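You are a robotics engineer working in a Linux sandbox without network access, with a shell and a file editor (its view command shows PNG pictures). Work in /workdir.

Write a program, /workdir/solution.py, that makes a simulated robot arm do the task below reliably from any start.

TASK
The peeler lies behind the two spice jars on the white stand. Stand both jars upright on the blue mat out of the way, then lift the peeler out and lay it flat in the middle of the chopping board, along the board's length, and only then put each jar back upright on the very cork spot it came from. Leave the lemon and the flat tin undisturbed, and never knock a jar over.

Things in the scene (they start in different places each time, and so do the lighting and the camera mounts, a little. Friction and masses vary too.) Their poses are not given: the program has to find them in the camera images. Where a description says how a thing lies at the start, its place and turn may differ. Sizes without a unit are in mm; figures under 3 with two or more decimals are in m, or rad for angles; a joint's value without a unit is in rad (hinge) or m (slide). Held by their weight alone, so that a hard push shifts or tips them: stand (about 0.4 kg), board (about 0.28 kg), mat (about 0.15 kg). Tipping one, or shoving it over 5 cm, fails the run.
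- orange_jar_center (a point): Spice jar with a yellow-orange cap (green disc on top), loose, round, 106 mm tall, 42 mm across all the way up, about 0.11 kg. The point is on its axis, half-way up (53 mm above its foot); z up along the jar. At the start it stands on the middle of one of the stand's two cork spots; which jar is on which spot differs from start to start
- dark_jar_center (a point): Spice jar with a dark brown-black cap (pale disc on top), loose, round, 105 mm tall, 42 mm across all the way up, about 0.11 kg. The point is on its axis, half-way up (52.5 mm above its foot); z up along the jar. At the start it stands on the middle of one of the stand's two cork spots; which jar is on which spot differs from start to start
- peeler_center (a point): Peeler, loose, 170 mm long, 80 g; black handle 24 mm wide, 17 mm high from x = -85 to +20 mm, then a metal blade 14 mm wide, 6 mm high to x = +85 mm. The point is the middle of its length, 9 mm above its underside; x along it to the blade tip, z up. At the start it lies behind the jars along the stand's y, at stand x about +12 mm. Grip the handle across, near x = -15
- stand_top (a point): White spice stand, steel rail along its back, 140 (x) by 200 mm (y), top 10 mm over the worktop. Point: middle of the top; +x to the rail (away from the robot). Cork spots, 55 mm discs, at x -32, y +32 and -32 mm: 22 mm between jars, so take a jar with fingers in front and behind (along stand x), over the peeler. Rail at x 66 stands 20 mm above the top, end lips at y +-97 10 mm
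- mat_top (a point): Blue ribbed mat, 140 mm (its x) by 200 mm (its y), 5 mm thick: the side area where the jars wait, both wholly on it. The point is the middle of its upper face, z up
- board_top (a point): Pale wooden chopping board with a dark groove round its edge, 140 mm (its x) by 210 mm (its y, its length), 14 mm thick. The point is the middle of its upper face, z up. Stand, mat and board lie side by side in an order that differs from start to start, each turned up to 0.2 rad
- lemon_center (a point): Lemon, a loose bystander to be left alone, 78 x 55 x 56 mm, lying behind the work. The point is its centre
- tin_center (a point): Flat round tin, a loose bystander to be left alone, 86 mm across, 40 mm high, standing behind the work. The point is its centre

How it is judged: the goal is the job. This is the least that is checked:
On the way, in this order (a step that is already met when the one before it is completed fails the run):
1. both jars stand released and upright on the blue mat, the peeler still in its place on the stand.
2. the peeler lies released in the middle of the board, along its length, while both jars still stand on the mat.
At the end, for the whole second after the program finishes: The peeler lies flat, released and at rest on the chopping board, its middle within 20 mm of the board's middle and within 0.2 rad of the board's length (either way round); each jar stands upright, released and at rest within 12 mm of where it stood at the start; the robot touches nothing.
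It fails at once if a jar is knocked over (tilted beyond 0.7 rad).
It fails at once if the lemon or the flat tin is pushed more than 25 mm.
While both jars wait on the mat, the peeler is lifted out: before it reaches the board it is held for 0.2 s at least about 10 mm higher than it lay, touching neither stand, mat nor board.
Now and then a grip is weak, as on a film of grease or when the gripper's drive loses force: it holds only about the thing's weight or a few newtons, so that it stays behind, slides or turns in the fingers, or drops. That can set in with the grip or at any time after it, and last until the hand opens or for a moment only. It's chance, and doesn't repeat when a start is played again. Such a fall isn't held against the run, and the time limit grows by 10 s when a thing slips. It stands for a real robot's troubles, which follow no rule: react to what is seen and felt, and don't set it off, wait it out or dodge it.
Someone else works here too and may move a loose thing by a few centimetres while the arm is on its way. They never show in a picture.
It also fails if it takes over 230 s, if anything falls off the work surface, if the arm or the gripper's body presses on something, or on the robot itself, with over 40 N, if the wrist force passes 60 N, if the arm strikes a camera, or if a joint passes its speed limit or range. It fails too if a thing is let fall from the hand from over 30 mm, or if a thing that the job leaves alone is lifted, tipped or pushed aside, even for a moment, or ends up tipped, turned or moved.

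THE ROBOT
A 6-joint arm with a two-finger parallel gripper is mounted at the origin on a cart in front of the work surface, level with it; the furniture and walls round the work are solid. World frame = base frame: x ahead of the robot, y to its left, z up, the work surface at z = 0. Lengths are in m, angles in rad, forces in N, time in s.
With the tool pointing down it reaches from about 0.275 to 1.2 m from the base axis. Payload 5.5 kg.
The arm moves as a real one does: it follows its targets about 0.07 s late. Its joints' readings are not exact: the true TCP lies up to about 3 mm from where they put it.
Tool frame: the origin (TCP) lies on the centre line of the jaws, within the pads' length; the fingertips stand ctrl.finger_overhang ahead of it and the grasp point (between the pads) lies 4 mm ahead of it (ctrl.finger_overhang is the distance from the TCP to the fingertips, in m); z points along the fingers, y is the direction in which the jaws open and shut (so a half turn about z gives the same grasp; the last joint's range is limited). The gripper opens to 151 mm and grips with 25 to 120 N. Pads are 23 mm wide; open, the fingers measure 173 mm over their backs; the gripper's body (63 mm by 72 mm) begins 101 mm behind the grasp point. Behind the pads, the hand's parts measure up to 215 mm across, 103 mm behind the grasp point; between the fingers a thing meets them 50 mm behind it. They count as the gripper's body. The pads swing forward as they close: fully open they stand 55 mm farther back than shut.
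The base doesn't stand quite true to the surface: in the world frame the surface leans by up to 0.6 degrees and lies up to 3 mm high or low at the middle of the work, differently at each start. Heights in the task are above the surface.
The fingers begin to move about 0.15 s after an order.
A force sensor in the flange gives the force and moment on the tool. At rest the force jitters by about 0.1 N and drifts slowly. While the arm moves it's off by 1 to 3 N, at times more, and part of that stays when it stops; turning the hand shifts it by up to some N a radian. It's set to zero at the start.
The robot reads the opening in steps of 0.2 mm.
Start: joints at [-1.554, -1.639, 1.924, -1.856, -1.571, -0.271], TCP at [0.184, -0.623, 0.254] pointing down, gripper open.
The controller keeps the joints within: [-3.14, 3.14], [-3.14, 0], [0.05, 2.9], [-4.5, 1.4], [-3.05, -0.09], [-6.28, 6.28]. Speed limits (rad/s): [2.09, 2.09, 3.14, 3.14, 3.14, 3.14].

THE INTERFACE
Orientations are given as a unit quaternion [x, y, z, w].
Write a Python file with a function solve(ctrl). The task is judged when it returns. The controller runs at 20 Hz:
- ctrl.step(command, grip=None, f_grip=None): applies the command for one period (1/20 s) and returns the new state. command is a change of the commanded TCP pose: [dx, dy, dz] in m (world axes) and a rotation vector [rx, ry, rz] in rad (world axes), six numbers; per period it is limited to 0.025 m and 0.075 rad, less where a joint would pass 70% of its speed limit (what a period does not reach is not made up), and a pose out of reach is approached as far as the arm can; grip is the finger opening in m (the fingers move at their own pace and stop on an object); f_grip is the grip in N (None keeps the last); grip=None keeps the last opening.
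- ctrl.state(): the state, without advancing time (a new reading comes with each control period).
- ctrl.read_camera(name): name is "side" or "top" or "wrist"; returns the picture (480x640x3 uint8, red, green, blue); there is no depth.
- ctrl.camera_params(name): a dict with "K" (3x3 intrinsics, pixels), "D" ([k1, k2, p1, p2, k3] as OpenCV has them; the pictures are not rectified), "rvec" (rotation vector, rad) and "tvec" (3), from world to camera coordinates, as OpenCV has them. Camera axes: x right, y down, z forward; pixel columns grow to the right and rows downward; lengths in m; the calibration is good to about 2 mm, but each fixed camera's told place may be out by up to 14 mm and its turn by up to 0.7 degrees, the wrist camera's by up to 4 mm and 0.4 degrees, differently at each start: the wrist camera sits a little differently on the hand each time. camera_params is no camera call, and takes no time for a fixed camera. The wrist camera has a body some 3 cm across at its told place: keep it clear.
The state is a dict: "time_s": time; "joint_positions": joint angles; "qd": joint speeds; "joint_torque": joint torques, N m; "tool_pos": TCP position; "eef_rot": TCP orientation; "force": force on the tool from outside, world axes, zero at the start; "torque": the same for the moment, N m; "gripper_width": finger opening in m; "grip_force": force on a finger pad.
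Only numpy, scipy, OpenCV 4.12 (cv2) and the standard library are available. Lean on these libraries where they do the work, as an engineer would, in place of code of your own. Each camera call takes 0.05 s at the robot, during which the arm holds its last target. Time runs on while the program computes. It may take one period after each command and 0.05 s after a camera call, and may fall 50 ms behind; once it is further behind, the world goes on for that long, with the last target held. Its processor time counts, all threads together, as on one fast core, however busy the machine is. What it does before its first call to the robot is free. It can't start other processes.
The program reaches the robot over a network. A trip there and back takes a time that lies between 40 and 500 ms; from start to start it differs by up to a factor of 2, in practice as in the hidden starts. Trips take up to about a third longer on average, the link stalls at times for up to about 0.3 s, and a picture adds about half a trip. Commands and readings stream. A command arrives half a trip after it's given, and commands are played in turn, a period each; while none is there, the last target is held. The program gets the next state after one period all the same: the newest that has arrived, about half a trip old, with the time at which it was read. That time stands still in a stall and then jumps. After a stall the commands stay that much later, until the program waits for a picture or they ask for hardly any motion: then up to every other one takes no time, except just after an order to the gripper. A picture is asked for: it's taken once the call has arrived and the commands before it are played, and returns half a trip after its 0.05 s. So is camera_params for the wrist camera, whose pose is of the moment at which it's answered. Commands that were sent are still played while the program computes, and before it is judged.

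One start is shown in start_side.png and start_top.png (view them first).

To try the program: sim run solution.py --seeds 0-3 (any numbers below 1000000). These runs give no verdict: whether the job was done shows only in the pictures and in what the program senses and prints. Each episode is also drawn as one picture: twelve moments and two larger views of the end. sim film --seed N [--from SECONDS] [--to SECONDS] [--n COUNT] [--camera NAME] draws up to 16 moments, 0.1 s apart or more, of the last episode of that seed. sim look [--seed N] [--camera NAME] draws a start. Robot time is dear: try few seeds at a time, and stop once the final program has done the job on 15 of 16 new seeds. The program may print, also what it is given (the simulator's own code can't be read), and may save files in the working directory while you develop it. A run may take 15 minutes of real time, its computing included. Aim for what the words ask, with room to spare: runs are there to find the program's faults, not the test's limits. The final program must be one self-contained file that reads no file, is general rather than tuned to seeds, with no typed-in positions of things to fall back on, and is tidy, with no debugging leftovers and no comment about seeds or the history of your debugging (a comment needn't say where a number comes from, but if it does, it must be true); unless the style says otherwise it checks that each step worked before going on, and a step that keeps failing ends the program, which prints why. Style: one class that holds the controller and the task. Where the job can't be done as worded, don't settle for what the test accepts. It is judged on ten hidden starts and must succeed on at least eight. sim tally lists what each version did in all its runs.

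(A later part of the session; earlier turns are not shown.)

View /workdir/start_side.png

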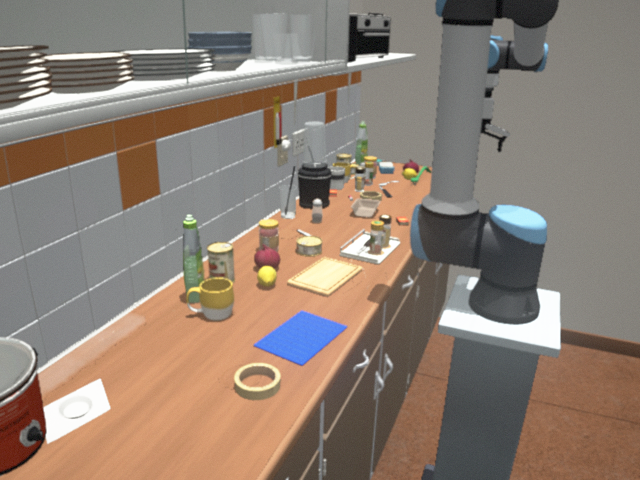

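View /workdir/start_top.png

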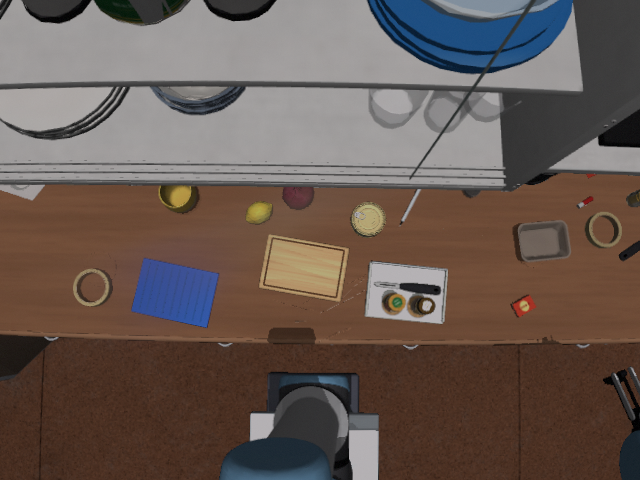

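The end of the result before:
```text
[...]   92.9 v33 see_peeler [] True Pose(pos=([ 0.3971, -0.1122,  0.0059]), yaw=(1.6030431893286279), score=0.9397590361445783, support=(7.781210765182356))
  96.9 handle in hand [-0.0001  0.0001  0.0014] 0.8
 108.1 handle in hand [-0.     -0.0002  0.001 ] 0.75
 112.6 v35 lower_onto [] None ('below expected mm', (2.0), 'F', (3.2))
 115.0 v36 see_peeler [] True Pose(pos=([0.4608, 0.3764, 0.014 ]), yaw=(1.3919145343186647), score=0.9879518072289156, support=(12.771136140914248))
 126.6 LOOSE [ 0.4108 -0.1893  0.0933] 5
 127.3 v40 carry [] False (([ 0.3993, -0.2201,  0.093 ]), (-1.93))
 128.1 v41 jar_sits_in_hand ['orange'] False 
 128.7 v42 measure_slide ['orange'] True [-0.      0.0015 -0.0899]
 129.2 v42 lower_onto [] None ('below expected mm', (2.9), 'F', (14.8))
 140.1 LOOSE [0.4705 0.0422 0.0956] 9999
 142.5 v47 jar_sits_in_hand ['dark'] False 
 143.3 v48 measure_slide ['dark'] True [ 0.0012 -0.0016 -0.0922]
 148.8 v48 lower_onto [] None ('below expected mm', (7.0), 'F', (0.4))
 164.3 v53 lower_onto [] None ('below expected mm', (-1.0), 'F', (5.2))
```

```bash
cd /workdir; rm d/r_*; cat solution.py devtail.py > dev.py; sim run dev.py --seeds 10-17 | grep -v drawn; grep -E " carry \[|measure|sits.*False|see_.*False|close_hand.*False" d/r_*.txt | cut -c1-180
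```

```bash
cd /workdir; sed -n '175,620p' solution.py
```

```text
seed 10: ran (130.92 s, 4.12 s of it while the program computed)
  peaks (forces smoothed over 0.04 s; joint_speed as a share of its limit): {'wrist_N': 11.16, 'joint_speed': 0.5}
  printed:
    d/r_89109 order ['stand', 'board', 'mat'] alarms 0 looks 37
    jar err mm [1.8, 3.1] peeler 1.0 0.005
seed 11: ran (127.07 s, 3.78 s of it while the program computed)
  peaks (forces smoothed over 0.04 s; joint_speed as a share of its limit): {'wrist_N': 21.36, 'joint_speed': 0.5}
  printed:
    d/r_22734 order ['board', 'mat', 'stand'] alarms 0 looks 35
    jar err mm [3.0, 1.6] peeler 1.5 -0.005
seed 12: ran (163.21 s, 3.82 s of it while the program computed)
  peaks (forces smoothed over 0.04 s; joint_speed as a share of its limit): {'wrist_N': 10.65, 'joint_speed': 0.57}
  printed:
    d/r_92476 order ['stand', 'board', 'mat'] alarms 1 looks 40
    jar err mm [1.2, 1.1] peeler 14.5 -0.003
seed 13: ran (150.57 s, 3.92 s of it while the program computed)
  peaks (forces smoothed over 0.04 s; joint_speed as a share of its limit): {'wrist_N': 13.43, 'joint_speed': 0.53}; upsets: ['mat was moved 32 mm at 6.6 s']
  printed:
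    d/r_93112 order ['stand', 'board', 'mat'] alarms 0 looks 40
    jar err mm [1.1, 1.7] peeler 1.3 -0.003
seed 14: ran (36.34 s, 1.51 s of it while the program computed)
  peaks (forces smoothed over 0.04 s; joint_speed as a share of its limit): {'wrist_N': 6.99, 'joint_speed': 0.39}
  printed:
    Stopped the dark jar is not to be seen standing upright
    d/r_76622 order ['board', 'stand', 'mat'] alarms 0 looks 12
    jar err mm [1.4, 327.4] peeler 426.2 0.063
seed 15: ran (127.36 s, 3.41 s of it while the program computed)
  peaks (forces smoothed over 0.04 s; joint_speed as a share of its limit): {'wrist_N': 11.78, 'joint_speed': 0.52}
  printed:
    d/r_10780 order ['board', 'mat', 'stand'] alarms 0 looks 33
    jar err mm [1.7, 1.8] peeler 1.0 -0.003
seed 16: ran (113.49 s, 3.12 s of it while the program computed)
  peaks (forces smoothed over 0.04 s; joint_speed as a share of its limit): {'wrist_N': 9.64, 'joint_speed': 0.55}; upsets: ['mat was moved 20 mm at 6.5 s']
  printed:
    Stopped the dark jar could not be brought to the stand
    d/r_71428 order ['stand', 'board', 'mat'] alarms 0 looks 34
    jar err mm [694.5, 650.0] peeler 1.1 -0.01
seed 17: ran (127.23 s, 3.57 s of it while the program computed)
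  peaks (forces smoothed over 0.04 s; joint_speed as a share of its limit): {'wrist_N': 14.79, 'joint_speed': 0.54}
  printed:
    d/r_87400 order ['board', 'mat', 'stand'] alarms 1 looks 34
    jar err mm [1.0, 1.5] peeler 1.3 -0.002
8 run
d/r_71428.txt:   7.7 v2 see_jar ['orange'] False [ 0.4108 -0.2844  0.0113]
d/r_71428.txt:  94.4 v24 see_jar ['dark'] False [ 0.4982  0.296  -0.0054]
d/r_71428.txt:  98.4 v26 see_jar ['dark'] False [ 0.4976  0.2961 -0.0043]
d/r_71428.txt: 102.3 v28 see_jar ['dark'] False [ 0.4979  0.2961 -0.0046]
d/r_71428.txt: 106.2 v30 see_jar ['dark'] False [ 0.4978  0.2961 -0.0043]
d/r_71428.txt: 110.1 v32 see_jar ['dark'] False [ 0.4978  0.296  -0.0044]
d/r_76622.txt:  32.1 v9 see_jar ['dark'] False [0.5219 0.4128 0.0007]
d/r_76622.txt:  33.3 v10 see_jar ['dark'] False [0.5219 0.4128 0.0007]
d/r_76622.txt:  34.8 v11 see_jar ['dark'] False [0.5219 0.4128 0.0007]
d/r_87400.txt:  41.0 v12 carry [] False (([0.4478, 0.1916, 0.0983]), (-1.59))
d/r_92476.txt:  25.4 v7 carry [] False (([ 0.4827, -0.1175,  0.0966]), (-1.5))
```

```text


def placed(view, outline, pos, yaw):
    """World points and normals of an outline; a side face that shows moves it to its foot."""
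    turn = Rotation.from_euler("z", yaw).as_matrix()
    points = outline.points @ turn.T + pos
    normals = outline.normals @ turn[:, :2].T
    points[:, 2] -= outline.walls * (np.sum(normals * (view.origin - points), axis=1) < 0)
    return points, normals


def search(view, shade, outline, centre, reach, yaws, cell, taken=()):
    """Best match of the outline within `reach` of `centre`, on the level plane through it."""
    margin = int(np.linalg.norm(outline.points[:, :2], axis=1).max() * 1.1 / cell) + 2
    steps = (np.broadcast_to(reach, 2) / cell).astype(int)
    corner = centre - np.r_[(steps + margin) * cell, 0]
    to_camera = view.R.T @ np.c_[[cell, 0, 0], [0, cell, 0], corner - view.origin]
    size = tuple(int(n) for n in 2 * (steps + margin) + 1)
    maps = cv2.initUndistortRectifyMap(view.K, view.D, np.linalg.inv(to_camera), np.eye(3), size,
                                       cv2.CV_32FC1)
    plan = cv2.remap(shade, *maps, cv2.INTER_LINEAR, borderValue=np.nan)
    plan = cv2.GaussianBlur(plan, (5, 5), 1.0)
    slope = np.nan_to_num(cv2.merge([cv2.Sobel(plan, -1, 1, 0), cv2.Sobel(plan, -1, 0, 1)]))
    slope /= np.linalg.norm(slope, axis=2, keepdims=True) + 0.4
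    x, y = np.meshgrid(*[c + cell * np.arange(-n, n + 1) for c, n in zip(centre, steps)])
    free = np.ones(x.shape, bool)
    for place, radius in taken:
        free &= np.hypot(x - place[0], y - place[1]) > radius
    best = Pose(centre, 0.0, -1.0)
    for yaw in yaws:
        points, normals = placed(view, outline, centre, yaw)
        rays = points - view.origin
        flat = view.origin + rays * (centre[2] - view.origin[2]) / rays[:, 2:]
        cells = np.clip(np.round((flat - centre)[:, :2] / cell).astype(int) + margin, 0, 2 * margin)
        template = np.zeros((2 * margin + 1, 2 * margin + 1, 2), np.float32)
        np.add.at(template, (cells[:, 1], cells[:, 0]), normals[:, :2] / len(points))
        scores = cv2.matchTemplate(slope, template, cv2.TM_CCORR) * free
        at = np.unravel_index(scores.argmax(), scores.shape)
        if scores[at] > best.score:
            best = Pose(np.array([x[at], y[at], centre[2]]), yaw, scores[at])
    return best


def refine(view, shade, outline, start, free):
    """Fits the coordinates named in `free` (x, y, z, t for the turn) to the edges near by."""
    free = ["xyzt".index(name) for name in free]
    values = np.r_[start.pos, start.yaw]
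    for span in (7, 4, 3):
        points, normals = placed(view, outline, values[:3], values[3])
        pixels = project(view, points)
        along = project(view, points + 1e-3 * np.cross(normals, [0, 0, 1])) - pixels
        across = along[:, ::-1] * (1, -1) / np.linalg.norm(along, axis=1, keepdims=True)
        across *= np.sign(np.sum(across * (project(view, points + 1e-3 * normals) - pixels), 1))[:, None]
        offsets = np.arange(-span - 1, span + 1.1, 0.25)
        probes = (pixels[:, None] + offsets[:, None] * across[:, None]).astype(np.float32)
        profiles = cv2.remap(shade, probes, None, cv2.INTER_LINEAR, borderValue=np.nan)
        rises = np.nan_to_num(profiles[:, 8:] - profiles[:, :-8])
        shifts = offsets[4:-4][rises.argmax(axis=1)]
        seen = (rises.max(axis=1) > 0.08) & (np.abs(shifts) < span)
        if seen.sum() < 10:
            return start._replace(score=0.0)
        found = pixels + shifts[:, None] * across

        before = values[free]

        def misfit(change):
            values[free] = before + change
            moved = project(view, placed(view, outline, values[:3], values[3])[0])
            return np.sum((moved - found) * across, axis=1)[seen]

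        fit = least_squares(misfit, 0 * before, loss="cauchy", f_scale=0.8, x_scale=0.01, max_nfev=8)
        errors = misfit(fit.x)
    fitting = normals[seen][np.abs(errors) < 2.0, :2]
    return Pose(values[:3], values[3], len(fitting) / len(points), np.linalg.eigvalsh(fitting.T @ fitting)[0])


def find(view, outline, centre, reach, yaws=(0.0,), free="xy", cell=0.002, taken=()):
    shade = outline.shade(view.image)
    rough = search(view, shade, outline, np.asarray(centre, float), reach, yaws, cell, taken)
    return refine(view, shade, outline, rough, free)


# ---------------------------------------------------------------- plane geometry

def turned(xy, yaw):
    cos, sin = np.cos(yaw), np.sin(yaw)
    return np.asarray(xy) @ np.array([[cos, sin], [-sin, cos]])


def gap(a, b):
    """Horizontal distance."""
    return np.linalg.norm(np.asarray(a)[..., :2] - np.asarray(b)[..., :2], axis=-1)


def jaws_along(direction):
    """Of the two headings that open the jaws along `direction`, the one facing the cabinet more."""
    return (np.arctan2(direction[1], direction[0]) + 0.75 * np.pi) % np.pi - 0.75 * np.pi


def jaws_across(direction):
    return jaws_along((-direction[1], direction[0]))


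class PeelerJob:
    """The controller, what is known of the scene, and the steps of the task."""

    def __init__(self, ctrl):
        self.ctrl = ctrl
        self.state = ctrl.state()
        self.recent = deque([self.state], maxlen=5)
        self.rest = self.state              # the state at the last picture
        self.pos = np.array(self.state["tool_pos"])             # commanded pose
        self.rot = Rotation.from_quat(self.state["eef_rot"])
        self.heading = (self.rot * POINTING_DOWN.inv()).as_rotvec()[2]
        wrist = self.camera("wrist", None)
        self.mount = wrist._replace(R=self.rot.inv().as_matrix() @ wrist.R,
                                    origin=self.rot.inv().apply(wrist.origin - self.pos))
        self.bases = {}                     # name: Pose of the middle of its top
        self.jars = {}                      # name: place of its foot
        self.homes = {}                     # name: its cork spot, in the stand's frame
        self.peeler = None                  # Pose of the middle of its underside
        self.hold = np.zeros(3)             # held thing's underside from the TCP, at heading 0

    # ------------------------------------------------------------ the task

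    def run(self):
        self.survey()
        # The jar nearer the mat goes first and farthest, so that no jar has to pass the other.
        side = np.sign(self.bases["mat"].pos[1] - self.bases["stand"].pos[1])
        first, second = sorted(self.jars, key=lambda jar: -side * self.homes[jar][1])
        row = np.clip(WRIST_MAX_X - 0.01 - self.bases["mat"].pos[0], -0.03, 0.03)
        self.bring_jar(first, "mat", (row, 0.055 * side), tolerance=0.012)
        self.bring_jar(second, "mat", (row, -0.055 * side), tolerance=0.012)
        self.bring_peeler()
        for jar in (second, first):
            self.bring_jar(jar, "stand", self.homes[jar], tolerance=0.006)

    def survey(self):
        """Finds the three bases, which jar has which cork, and the wrist camera's true place."""
        top = self.camera("top", self.ctrl.read_camera("top"))
        for name, outline in BASES.items():
            taken = [(base.pos, 0.15) for base in self.bases.values()]
            self.bases[name] = find(top, outline, (*WORK_CENTRE, THICKNESS[name]), WORK_REACH,
                                    np.arange(-0.72, 0.73, 0.06), "xyt", 0.004, taken)
            if self.bases[name].score < 0.5:
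                raise RuntimeError(f"the top camera does not show the {name}")
        caps = [self.spot("stand", cork) + (0, 0, JAR_HEIGHT["orange"]) for cork in CORKS]
        orange = np.argmax([shade_at(top, greenness, cap + DISC) for cap in caps])
        self.homes = {"orange": CORKS[orange], "dark": CORKS[1 - orange]}

        views, errors = {}, []
        for name in sorted(self.bases, key=lambda name: self.bases[name].pos[1]):
            x, y, _ = self.bases[name].pos
            self.move((x - 0.01, y + 0.015, SURVEY_HEIGHT), 0.0, grip=SURVEY_OPENING)
            views[name] = self.look()
            errors += self.mount_error(views[name])
        if not errors:
            raise RuntimeError("the wrist camera does not show the fingertips")
        error = np.median(errors, axis=0)
        self.mount = self.mount._replace(origin=self.mount.origin - error)
        for name, view in views.items():
            views[name] = view._replace(origin=view.origin - view.R @ self.mount.R.T @ error)
            self.refit(name, views[name], free="xyzt")

        self.jars = {jar: self.spot("stand", home) for jar, home in self.homes.items()}
        self.peeler = Pose(self.spot("stand", (PEELER_STAND_X, 0)),
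                           self.bases["stand"].yaw + np.pi / 2)
        self.see_peeler(views["stand"], reach=0.05, swing=0.5)
        for jar in self.jars:
            self.see_jar(jar, views["stand"], reach=0.05)

    def bring_jar(self, jar, base, local, tolerance):
        """Works until the jar is seen standing free at the spot `local` of the base."""
        self.rise()
        heading = self.jar_heading(jar, self.spot(base, local))
        for attempt in range(ATTEMPTS + 1):
            self.hover_over_jar(jar, heading)
            if gap(self.jars[jar], self.spot(base, local)) < tolerance:
                return
            if attempt == ATTEMPTS:
                raise RuntimeError(f"the {jar} jar could not be brought to the {base}")
            if self.grip_jar(jar, self.spot(base, local)):
                if self.carry_jar(jar, base, local):
                    self.lower_onto(self.spot(base, local)[2])
                else:
                    print(f"The {jar} jar slipped: setting it down to grip it again.")
                    self.set_jar_down_near_by(jar)
                self.jars[jar] = self.held_place()
            self.open_hand(JAR_OPENING)
            self.rise()
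            heading = self.heading

    def bring_peeler(self):
        """Works until the peeler is seen lying free along the middle of the board."""
        for attempt in range(ATTEMPTS + 1):
            self.hover_over_peeler()
            board = self.bases["board"]
            if gap(self.peeler.pos, board.pos) < 0.010 and abs(np.cos(self.peeler.yaw - board.yaw)) < 0.1:
                return
            if attempt == ATTEMPTS:
                raise RuntimeError("the peeler could not be laid on the board")
            if self.grip_peeler():
                if self.carry_peeler():
                    self.lower_onto(self.bases["board"].pos[2], doubt=PEELER_LEEWAY)
                else:
                    print("The peeler slipped: letting go to grip it again.")
                    self.set_peeler_down()
                place = self.held_place()
                self.peeler = Pose(np.r_[place[:2], self.ground(place)], self.heading + np.pi / 2)
            self.open_hand(0.044)

    # ------------------------------------------------------------ jars

    def other_jar(self, jar):
        return next(place for name, place in self.jars.items() if name != jar)

    def jar_heading(self, jar, goal):
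        """Heading for gripping: clear of the other jar if that is close, else along the way."""
        other = self.other_jar(jar)
        if gap(self.jars[jar], other) < JAR_ROOM:
            return jaws_across(self.jars[jar] - other)
        return jaws_along(goal - self.jars[jar])

    def hover_over_jar(self, jar, heading):
        for height, reach in ((HOVER_HEIGHT, 0.05), (HOVER_HEIGHT + 0.03, 0.08), (HOVER_HEIGHT + 0.09, 0.14)):
            self.move(self.over(self.jars[jar], height), heading, grip=JAR_OPENING)
            view = self.look()
            self.refit_near_bases(view)
            if self.see_jar(jar, view, reach):
                return
        raise RuntimeError(f"the {jar} jar is not to be seen standing upright")

    def grip_jar(self, jar, goal):
        """Closes the hand round the jar that it hovers over; False if it has no proper grip."""
        heading = self.jar_heading(jar, goal)
        if gap(self.pos, self.jars[jar]) > 0.006 or abs(heading - self.heading) > 0.2:
            self.hover_over_jar(jar, heading)
        self.move(self.over(self.jars[jar], HOVER_HEIGHT), heading)
        self.move(self.jars[jar] + (0, 0, JAR_GRIP_HEIGHT), speed=NEAR_SPEED)
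        if not self.see_jar(jar, self.look(), reach=0.012):
            return False
        if gap(self.pos, self.jars[jar]) > 0.0015:
            self.move(self.jars[jar] + (0, 0, JAR_GRIP_HEIGHT), speed=CREEP_SPEED, ramp=0.2)
        self.note_hold(self.jars[jar])
        return self.close_hand(2 * JAR_RADIUS)

    def carry_jar(self, jar, base, local):
        """Lifts the jar and takes it over its spot; False if it slips on the way."""
        foot = max(self.table(self.pos) + JAR_CARRY_HEIGHT, self.jars[jar][2] + 0.012)
        self.move(np.r_[self.pos[:2], foot - self.hold[2]], speed=NEAR_SPEED)
        for _ in range(4 * ATTEMPTS):
            view = self.look()
            self.refit_near_bases(view)
            if not self.jar_sits_in_hand(jar, view):
                return False
            goal = self.spot(base, local)
            if gap(self.held_place(), goal) < 0.002:
                return True
            legs, height = self.plan_jar_route(jar, goal)
            for point, heading, speed in legs:
                if not self.carry(point, height, heading, speed):
                    break
        raise RuntimeError(f"the {jar} jar keeps catching on something on the way to the {base}")

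    def plan_jar_route(self, jar, goal):
        """Legs (end, heading, speed) to go before the next look, and the height for the foot.

        Beside the other jar the hand cannot turn, so there it creeps with the jaws across.
        """
        start, goal, other = self.held_place()[:2], goal[:2], self.other_jar(jar)[:2]
        first, last = (other + (end - other) * max(1, JAR_ROOM / gap(end, other)) for end in (start, goal))
        if gap(start, goal) < 0.015 or gap(start, last) < 0.015:
            heading = jaws_across(goal - other) if gap(goal, other) < JAR_ROOM else self.heading
            legs = [(goal, heading, CREEP_SPEED)]
        else:
            corner = self.next_corner(first, last, other)
            heading = jaws_along(corner - first)
            if gap(start, first) > 0.005:
                legs = [(first, self.heading, CREEP_SPEED), (first, heading, CREEP_SPEED)]
            else:
                legs = [(self.stop_before_edge(start, corner), heading, JAR_SPEED)]
        points = [start] + [leg[0] for leg in legs]
        path = np.vstack([np.linspace(a, b, 60) for a, b in zip(points, points[1:])])
        highest = self.relief(path, JAR_RADIUS + 0.004, with_peeler=True).max()
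        return legs, max(JAR_CARRY_HEIGHT, highest + 0.006)

    def next_corner(self, first, last, other):
        """`last`, or a bend on the way to it if that keeps off the other jar, peeler and rail."""
        low, high = sorted((first[1], last[1]))
        grid = np.meshgrid(np.arange(*LANE_X, 0.01), np.arange(low - 0.09, high + 0.1, 0.03))
        bends = np.vstack([(first + last) / 2, np.stack(grid, axis=-1).reshape(-1, 2)])
        paths = np.vstack([np.linspace(first, bends, 40), np.linspace(bends, last, 40)])
        crowding = np.maximum(0, JAR_ROOM - 0.005 - gap(paths, other).min(axis=0))
        blocked = self.relief(paths, JAR_RADIUS + 0.006, with_peeler=True) > JAR_CARRY_HEIGHT - 0.004
        cost = gap(first, bends) + gap(bends, last) + 100 * crowding + 0.4 * blocked.any(axis=0)
        cost[1:] += np.where(gap(first, bends[1:]) > 0.015, 0.1, np.inf)
        best = cost.argmin()
        if crowding[best] > 0.01:
            raise RuntimeError("there is no way past the other jar")
        return bends[best] if best else last

    def stop_before_edge(self, start, end):
        """A jar that has slid down would ram the next rising edge: stop short of it, for a look."""
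        length = gap(start, end)
        along = (end - start) / length
        path = start + np.arange(0.02, length - 0.01, 0.003)[:, None] * along
        ahead = self.relief(path + (JAR_RADIUS + 0.008) * along, 0.005)
        rises = np.flatnonzero(np.diff(ahead) > 0.007)
        return path[rises[0]] if len(rises) else end

    def jar_sits_in_hand(self, jar, view):
        """Seen from the slanting camera, a jar that slides or turns shifts across the jaws."""
        expected = self.held_place() + (0, 0, JAR_HEIGHT[jar])
        cap = self.find_cap(jar, view, expected, 0.008)
        return (cap is not None and self.grip_is_firm(2 * JAR_RADIUS)
                and abs(turned((cap.pos - expected)[:2], -self.heading)[1]) < 0.002)

    def measure_slide(self, jar, view):
        """Updates how low the jar hangs in the hand, from its cap's size; False if unseen."""
        level = self.pos[2] - JAR_GRIP_HEIGHT + JAR_HEIGHT[jar]
        caps = [self.find_cap(jar, view, np.r_[self.pos[:2], level - slide], 0.02, free="xyz")
                for slide in np.arange(0, 0.045, 0.008)]
        cap = max(filter(None, caps), key=lambda cap: cap.score, default=None)
        if cap is not None:
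            self.note_hold(cap.pos - (0, 0, JAR_HEIGHT[jar]))
        return cap is not None

    def set_jar_down_near_by(self, jar):
        """Stands a slipping jar on the nearest flat place along the jaws, which keep it upright."""
        seen = self.measure_slide(jar, self.look())
        foot, other = self.held_place(), self.other_jar(jar)
        for shift in sorted(np.arange(-0.06, 0.061, 0.004), key=abs):
            path = np.linspace(foot[:2], foot[:2] + turned((shift, 0), self.heading), 15)
            flat = self.relief(path[-1], JAR_RADIUS + 0.002, with_peeler=True) == self.relief(path[-1], -0.008)
            clear = self.table(foot) + self.relief(path, 0.015, with_peeler=True).max() < foot[2] + 0.004
            if flat and clear and gap(path[-1], other) >= min(JAR_ROOM, gap(foot, other)) - 0.001:
                if abs(shift) > 0.002:
                    self.move(self.pos + np.r_[path[-1] - path[0], 0], speed=CREEP_SPEED)
                    seen = self.measure_slide(jar, self.look())
                break
        self.lower_onto(self.ground(self.held_place()), doubt=0.005 if seen else 0.03)

    # ------------------------------------------------------------ the peeler

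    def peeler_grip(self):
        """Place and heading for gripping the handle, with the camera over its butt."""
        place = self.peeler.pos[:2] + turned((PEELER_GRIP_X, 0), self.peeler.yaw)
        return place, (self.peeler.yaw + np.pi / 2) % (2 * np.pi) - np.pi

    def hover_over_peeler(self):
        self.rise()
        place, heading = self.peeler_grip()
        sweep = [(aside, HOVER_HEIGHT + 0.06, 0.14, np.pi / 2) for aside in (0.0, 0.12, -0.12)]
        for aside, height, reach, swing in [(0.0, HOVER_HEIGHT, 0.07, 0.5)] + sweep:
            self.move(self.over(place + (0, aside), height), heading, grip=JAR_OPENING)
            view = self.look()
            self.refit_near_bases(view)
            if self.see_peeler(view, reach, swing):
                return
        raise RuntimeError("the peeler is not to be seen")

    def grip_peeler(self):
        """Closes the hand on the handle that it hovers over; False if it has no proper grip."""
        place, heading = self.peeler_grip()
        if min(gap(place, jar) for jar in self.jars.values()) < 0.07:
            raise RuntimeError("the peeler lies too close to a jar to be gripped")
        self.move(self.over(place, HOVER_HEIGHT), heading, grip=0.044)
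        self.move(self.over(place, 0.075), speed=1.5 * NEAR_SPEED)
        if not self.see_peeler(self.look(), reach=0.03, swing=0.3) or gap(self.peeler_grip()[0], place) > 0.015:
            return False
        place, heading = self.peeler_grip()

        def floor(opening):
            """The highest surface under the fingers, on their way from this opening inward."""
            tips = [(side * x, y) for side in (-1, 1) for x in (0.012, opening / 2 + 0.011)
                    for y in (-0.012, 0.012)]
            return self.table(place) + self.relief(place + turned(tips, heading), 0.002).max()

        opening = min((0.044, 0.032), key=floor)
        width = 2 * PEELER_HALF_SIZE[1]
        self.move(np.r_[place, self.pos[2]], heading, speed=NEAR_SPEED, ramp=0.2, grip=opening)
        tips = max(floor(opening), self.peeler.pos[2] - 0.003) + 0.003
        self.move(np.r_[place, tips + self.tip_reach(width)], speed=CREEP_SPEED)
        self.note_hold(self.peeler.pos)
        return self.close_hand(width)

    def carry_peeler(self):
        """Lifts the peeler and takes it over the board, in front of the jars; False if it is lost."""
        self.move(self.over(self.pos, PEELER_CARRY_HEIGHT - self.hold[2]), speed=CREEP_SPEED)
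        calm = True
        for _ in range(ATTEMPTS):
            view = self.look()
            self.refit_near_bases(view)
            if not self.peeler_sits_in_hand(view, leeway=PEELER_LEEWAY if calm else 0.003):
                return False
            board = self.bases["board"]
            lengthwise = np.pi * round(self.heading / np.pi)
            heading = lengthwise + board.yaw
            if gap(self.held_place(), board.pos) < 0.003 and abs(heading - self.heading) < 0.03:
                return True
            start, goal = self.held_place()[:2], board.pos[:2]
            legs = [(goal, heading)]
            low, high = sorted((start[1], goal[1]))
            passed = [x for x, y, _ in self.jars.values() if low - 0.02 < y < high + 0.02]
            if passed or (high - low > 0.12 and max(start[0], goal[0]) > LANE_X[1]):
                lane = max(LANE_X[0], min(start[0], goal[0], LANE_X[1], *(x - JAR_ROOM for x in passed)))
                legs = [((lane, start[1]), lengthwise), ((lane, goal[1]), lengthwise)] + legs
            calm = all(self.carry(point, PEELER_CARRY_HEIGHT, facing, PEELER_SPEED) for point, facing in legs)
        raise RuntimeError("the peeler keeps catching on something on the way to the board")

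    def peeler_sits_in_hand(self, view, leeway):
        """Whether it is gripped as before; a handle that has slid or tipped shows at another height."""
        expected = self.held_place() + (0, 0, HANDLE_EDGE_HEIGHT)
        handle = find(view, HANDLE, expected, 0.02, [self.heading + np.pi / 2], "xyz", cell=0.001)
        sunk = expected[2] - handle.pos[2]
        steady = handle.score > 0.5 and abs(sunk) < leeway
        if steady:
            self.note_hold(np.r_[handle.pos[:2], self.held_place()[2]])
        elif handle.score > 0.3:
            self.hold[2] -= np.clip(sunk, 0, PEELER_HEIGHT)
        return steady and self.grip_is_firm(2 * PEELER_HALF_SIZE[1])

    def set_peeler_down(self):
        """Lowers a slipping peeler, if it is still between the pads, on to what lies below it."""
        if self.state["gripper_width"] > PEELER_HALF_SIZE[1]:
            ends = self.held_place()[:2] + turned([(0, -0.075), (0, 0.075)], self.heading)
            below = max(self.relief(np.linspace(*ends, 20), PEELER_HALF_SIZE[1]).max(),
                        self.relief(self.pos, 0.035))
            self.lower_onto(self.table(self.pos) + below, doubt=PEELER_LEEWAY)

    # ------------------------------------------------------------ seeing

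    def camera(self, name, image):
        params = self.ctrl.camera_params(name)
        to_world = Rotation.from_rotvec(np.ravel(params["rvec"])).inv()
        return View(image, np.array(params["K"]), np.array(params["D"]), to_world.as_matrix(),
                    -to_world.apply(np.ravel(params["tvec"])))

    def look(self):
        """A wrist picture taken at rest."""
        for _ in range(3):
            self.wait(4)
            image = self.ctrl.read_camera("wrist")
            self.rest = self.state = self.ctrl.state()
            if self.is_at_target(self.state):
                break
```

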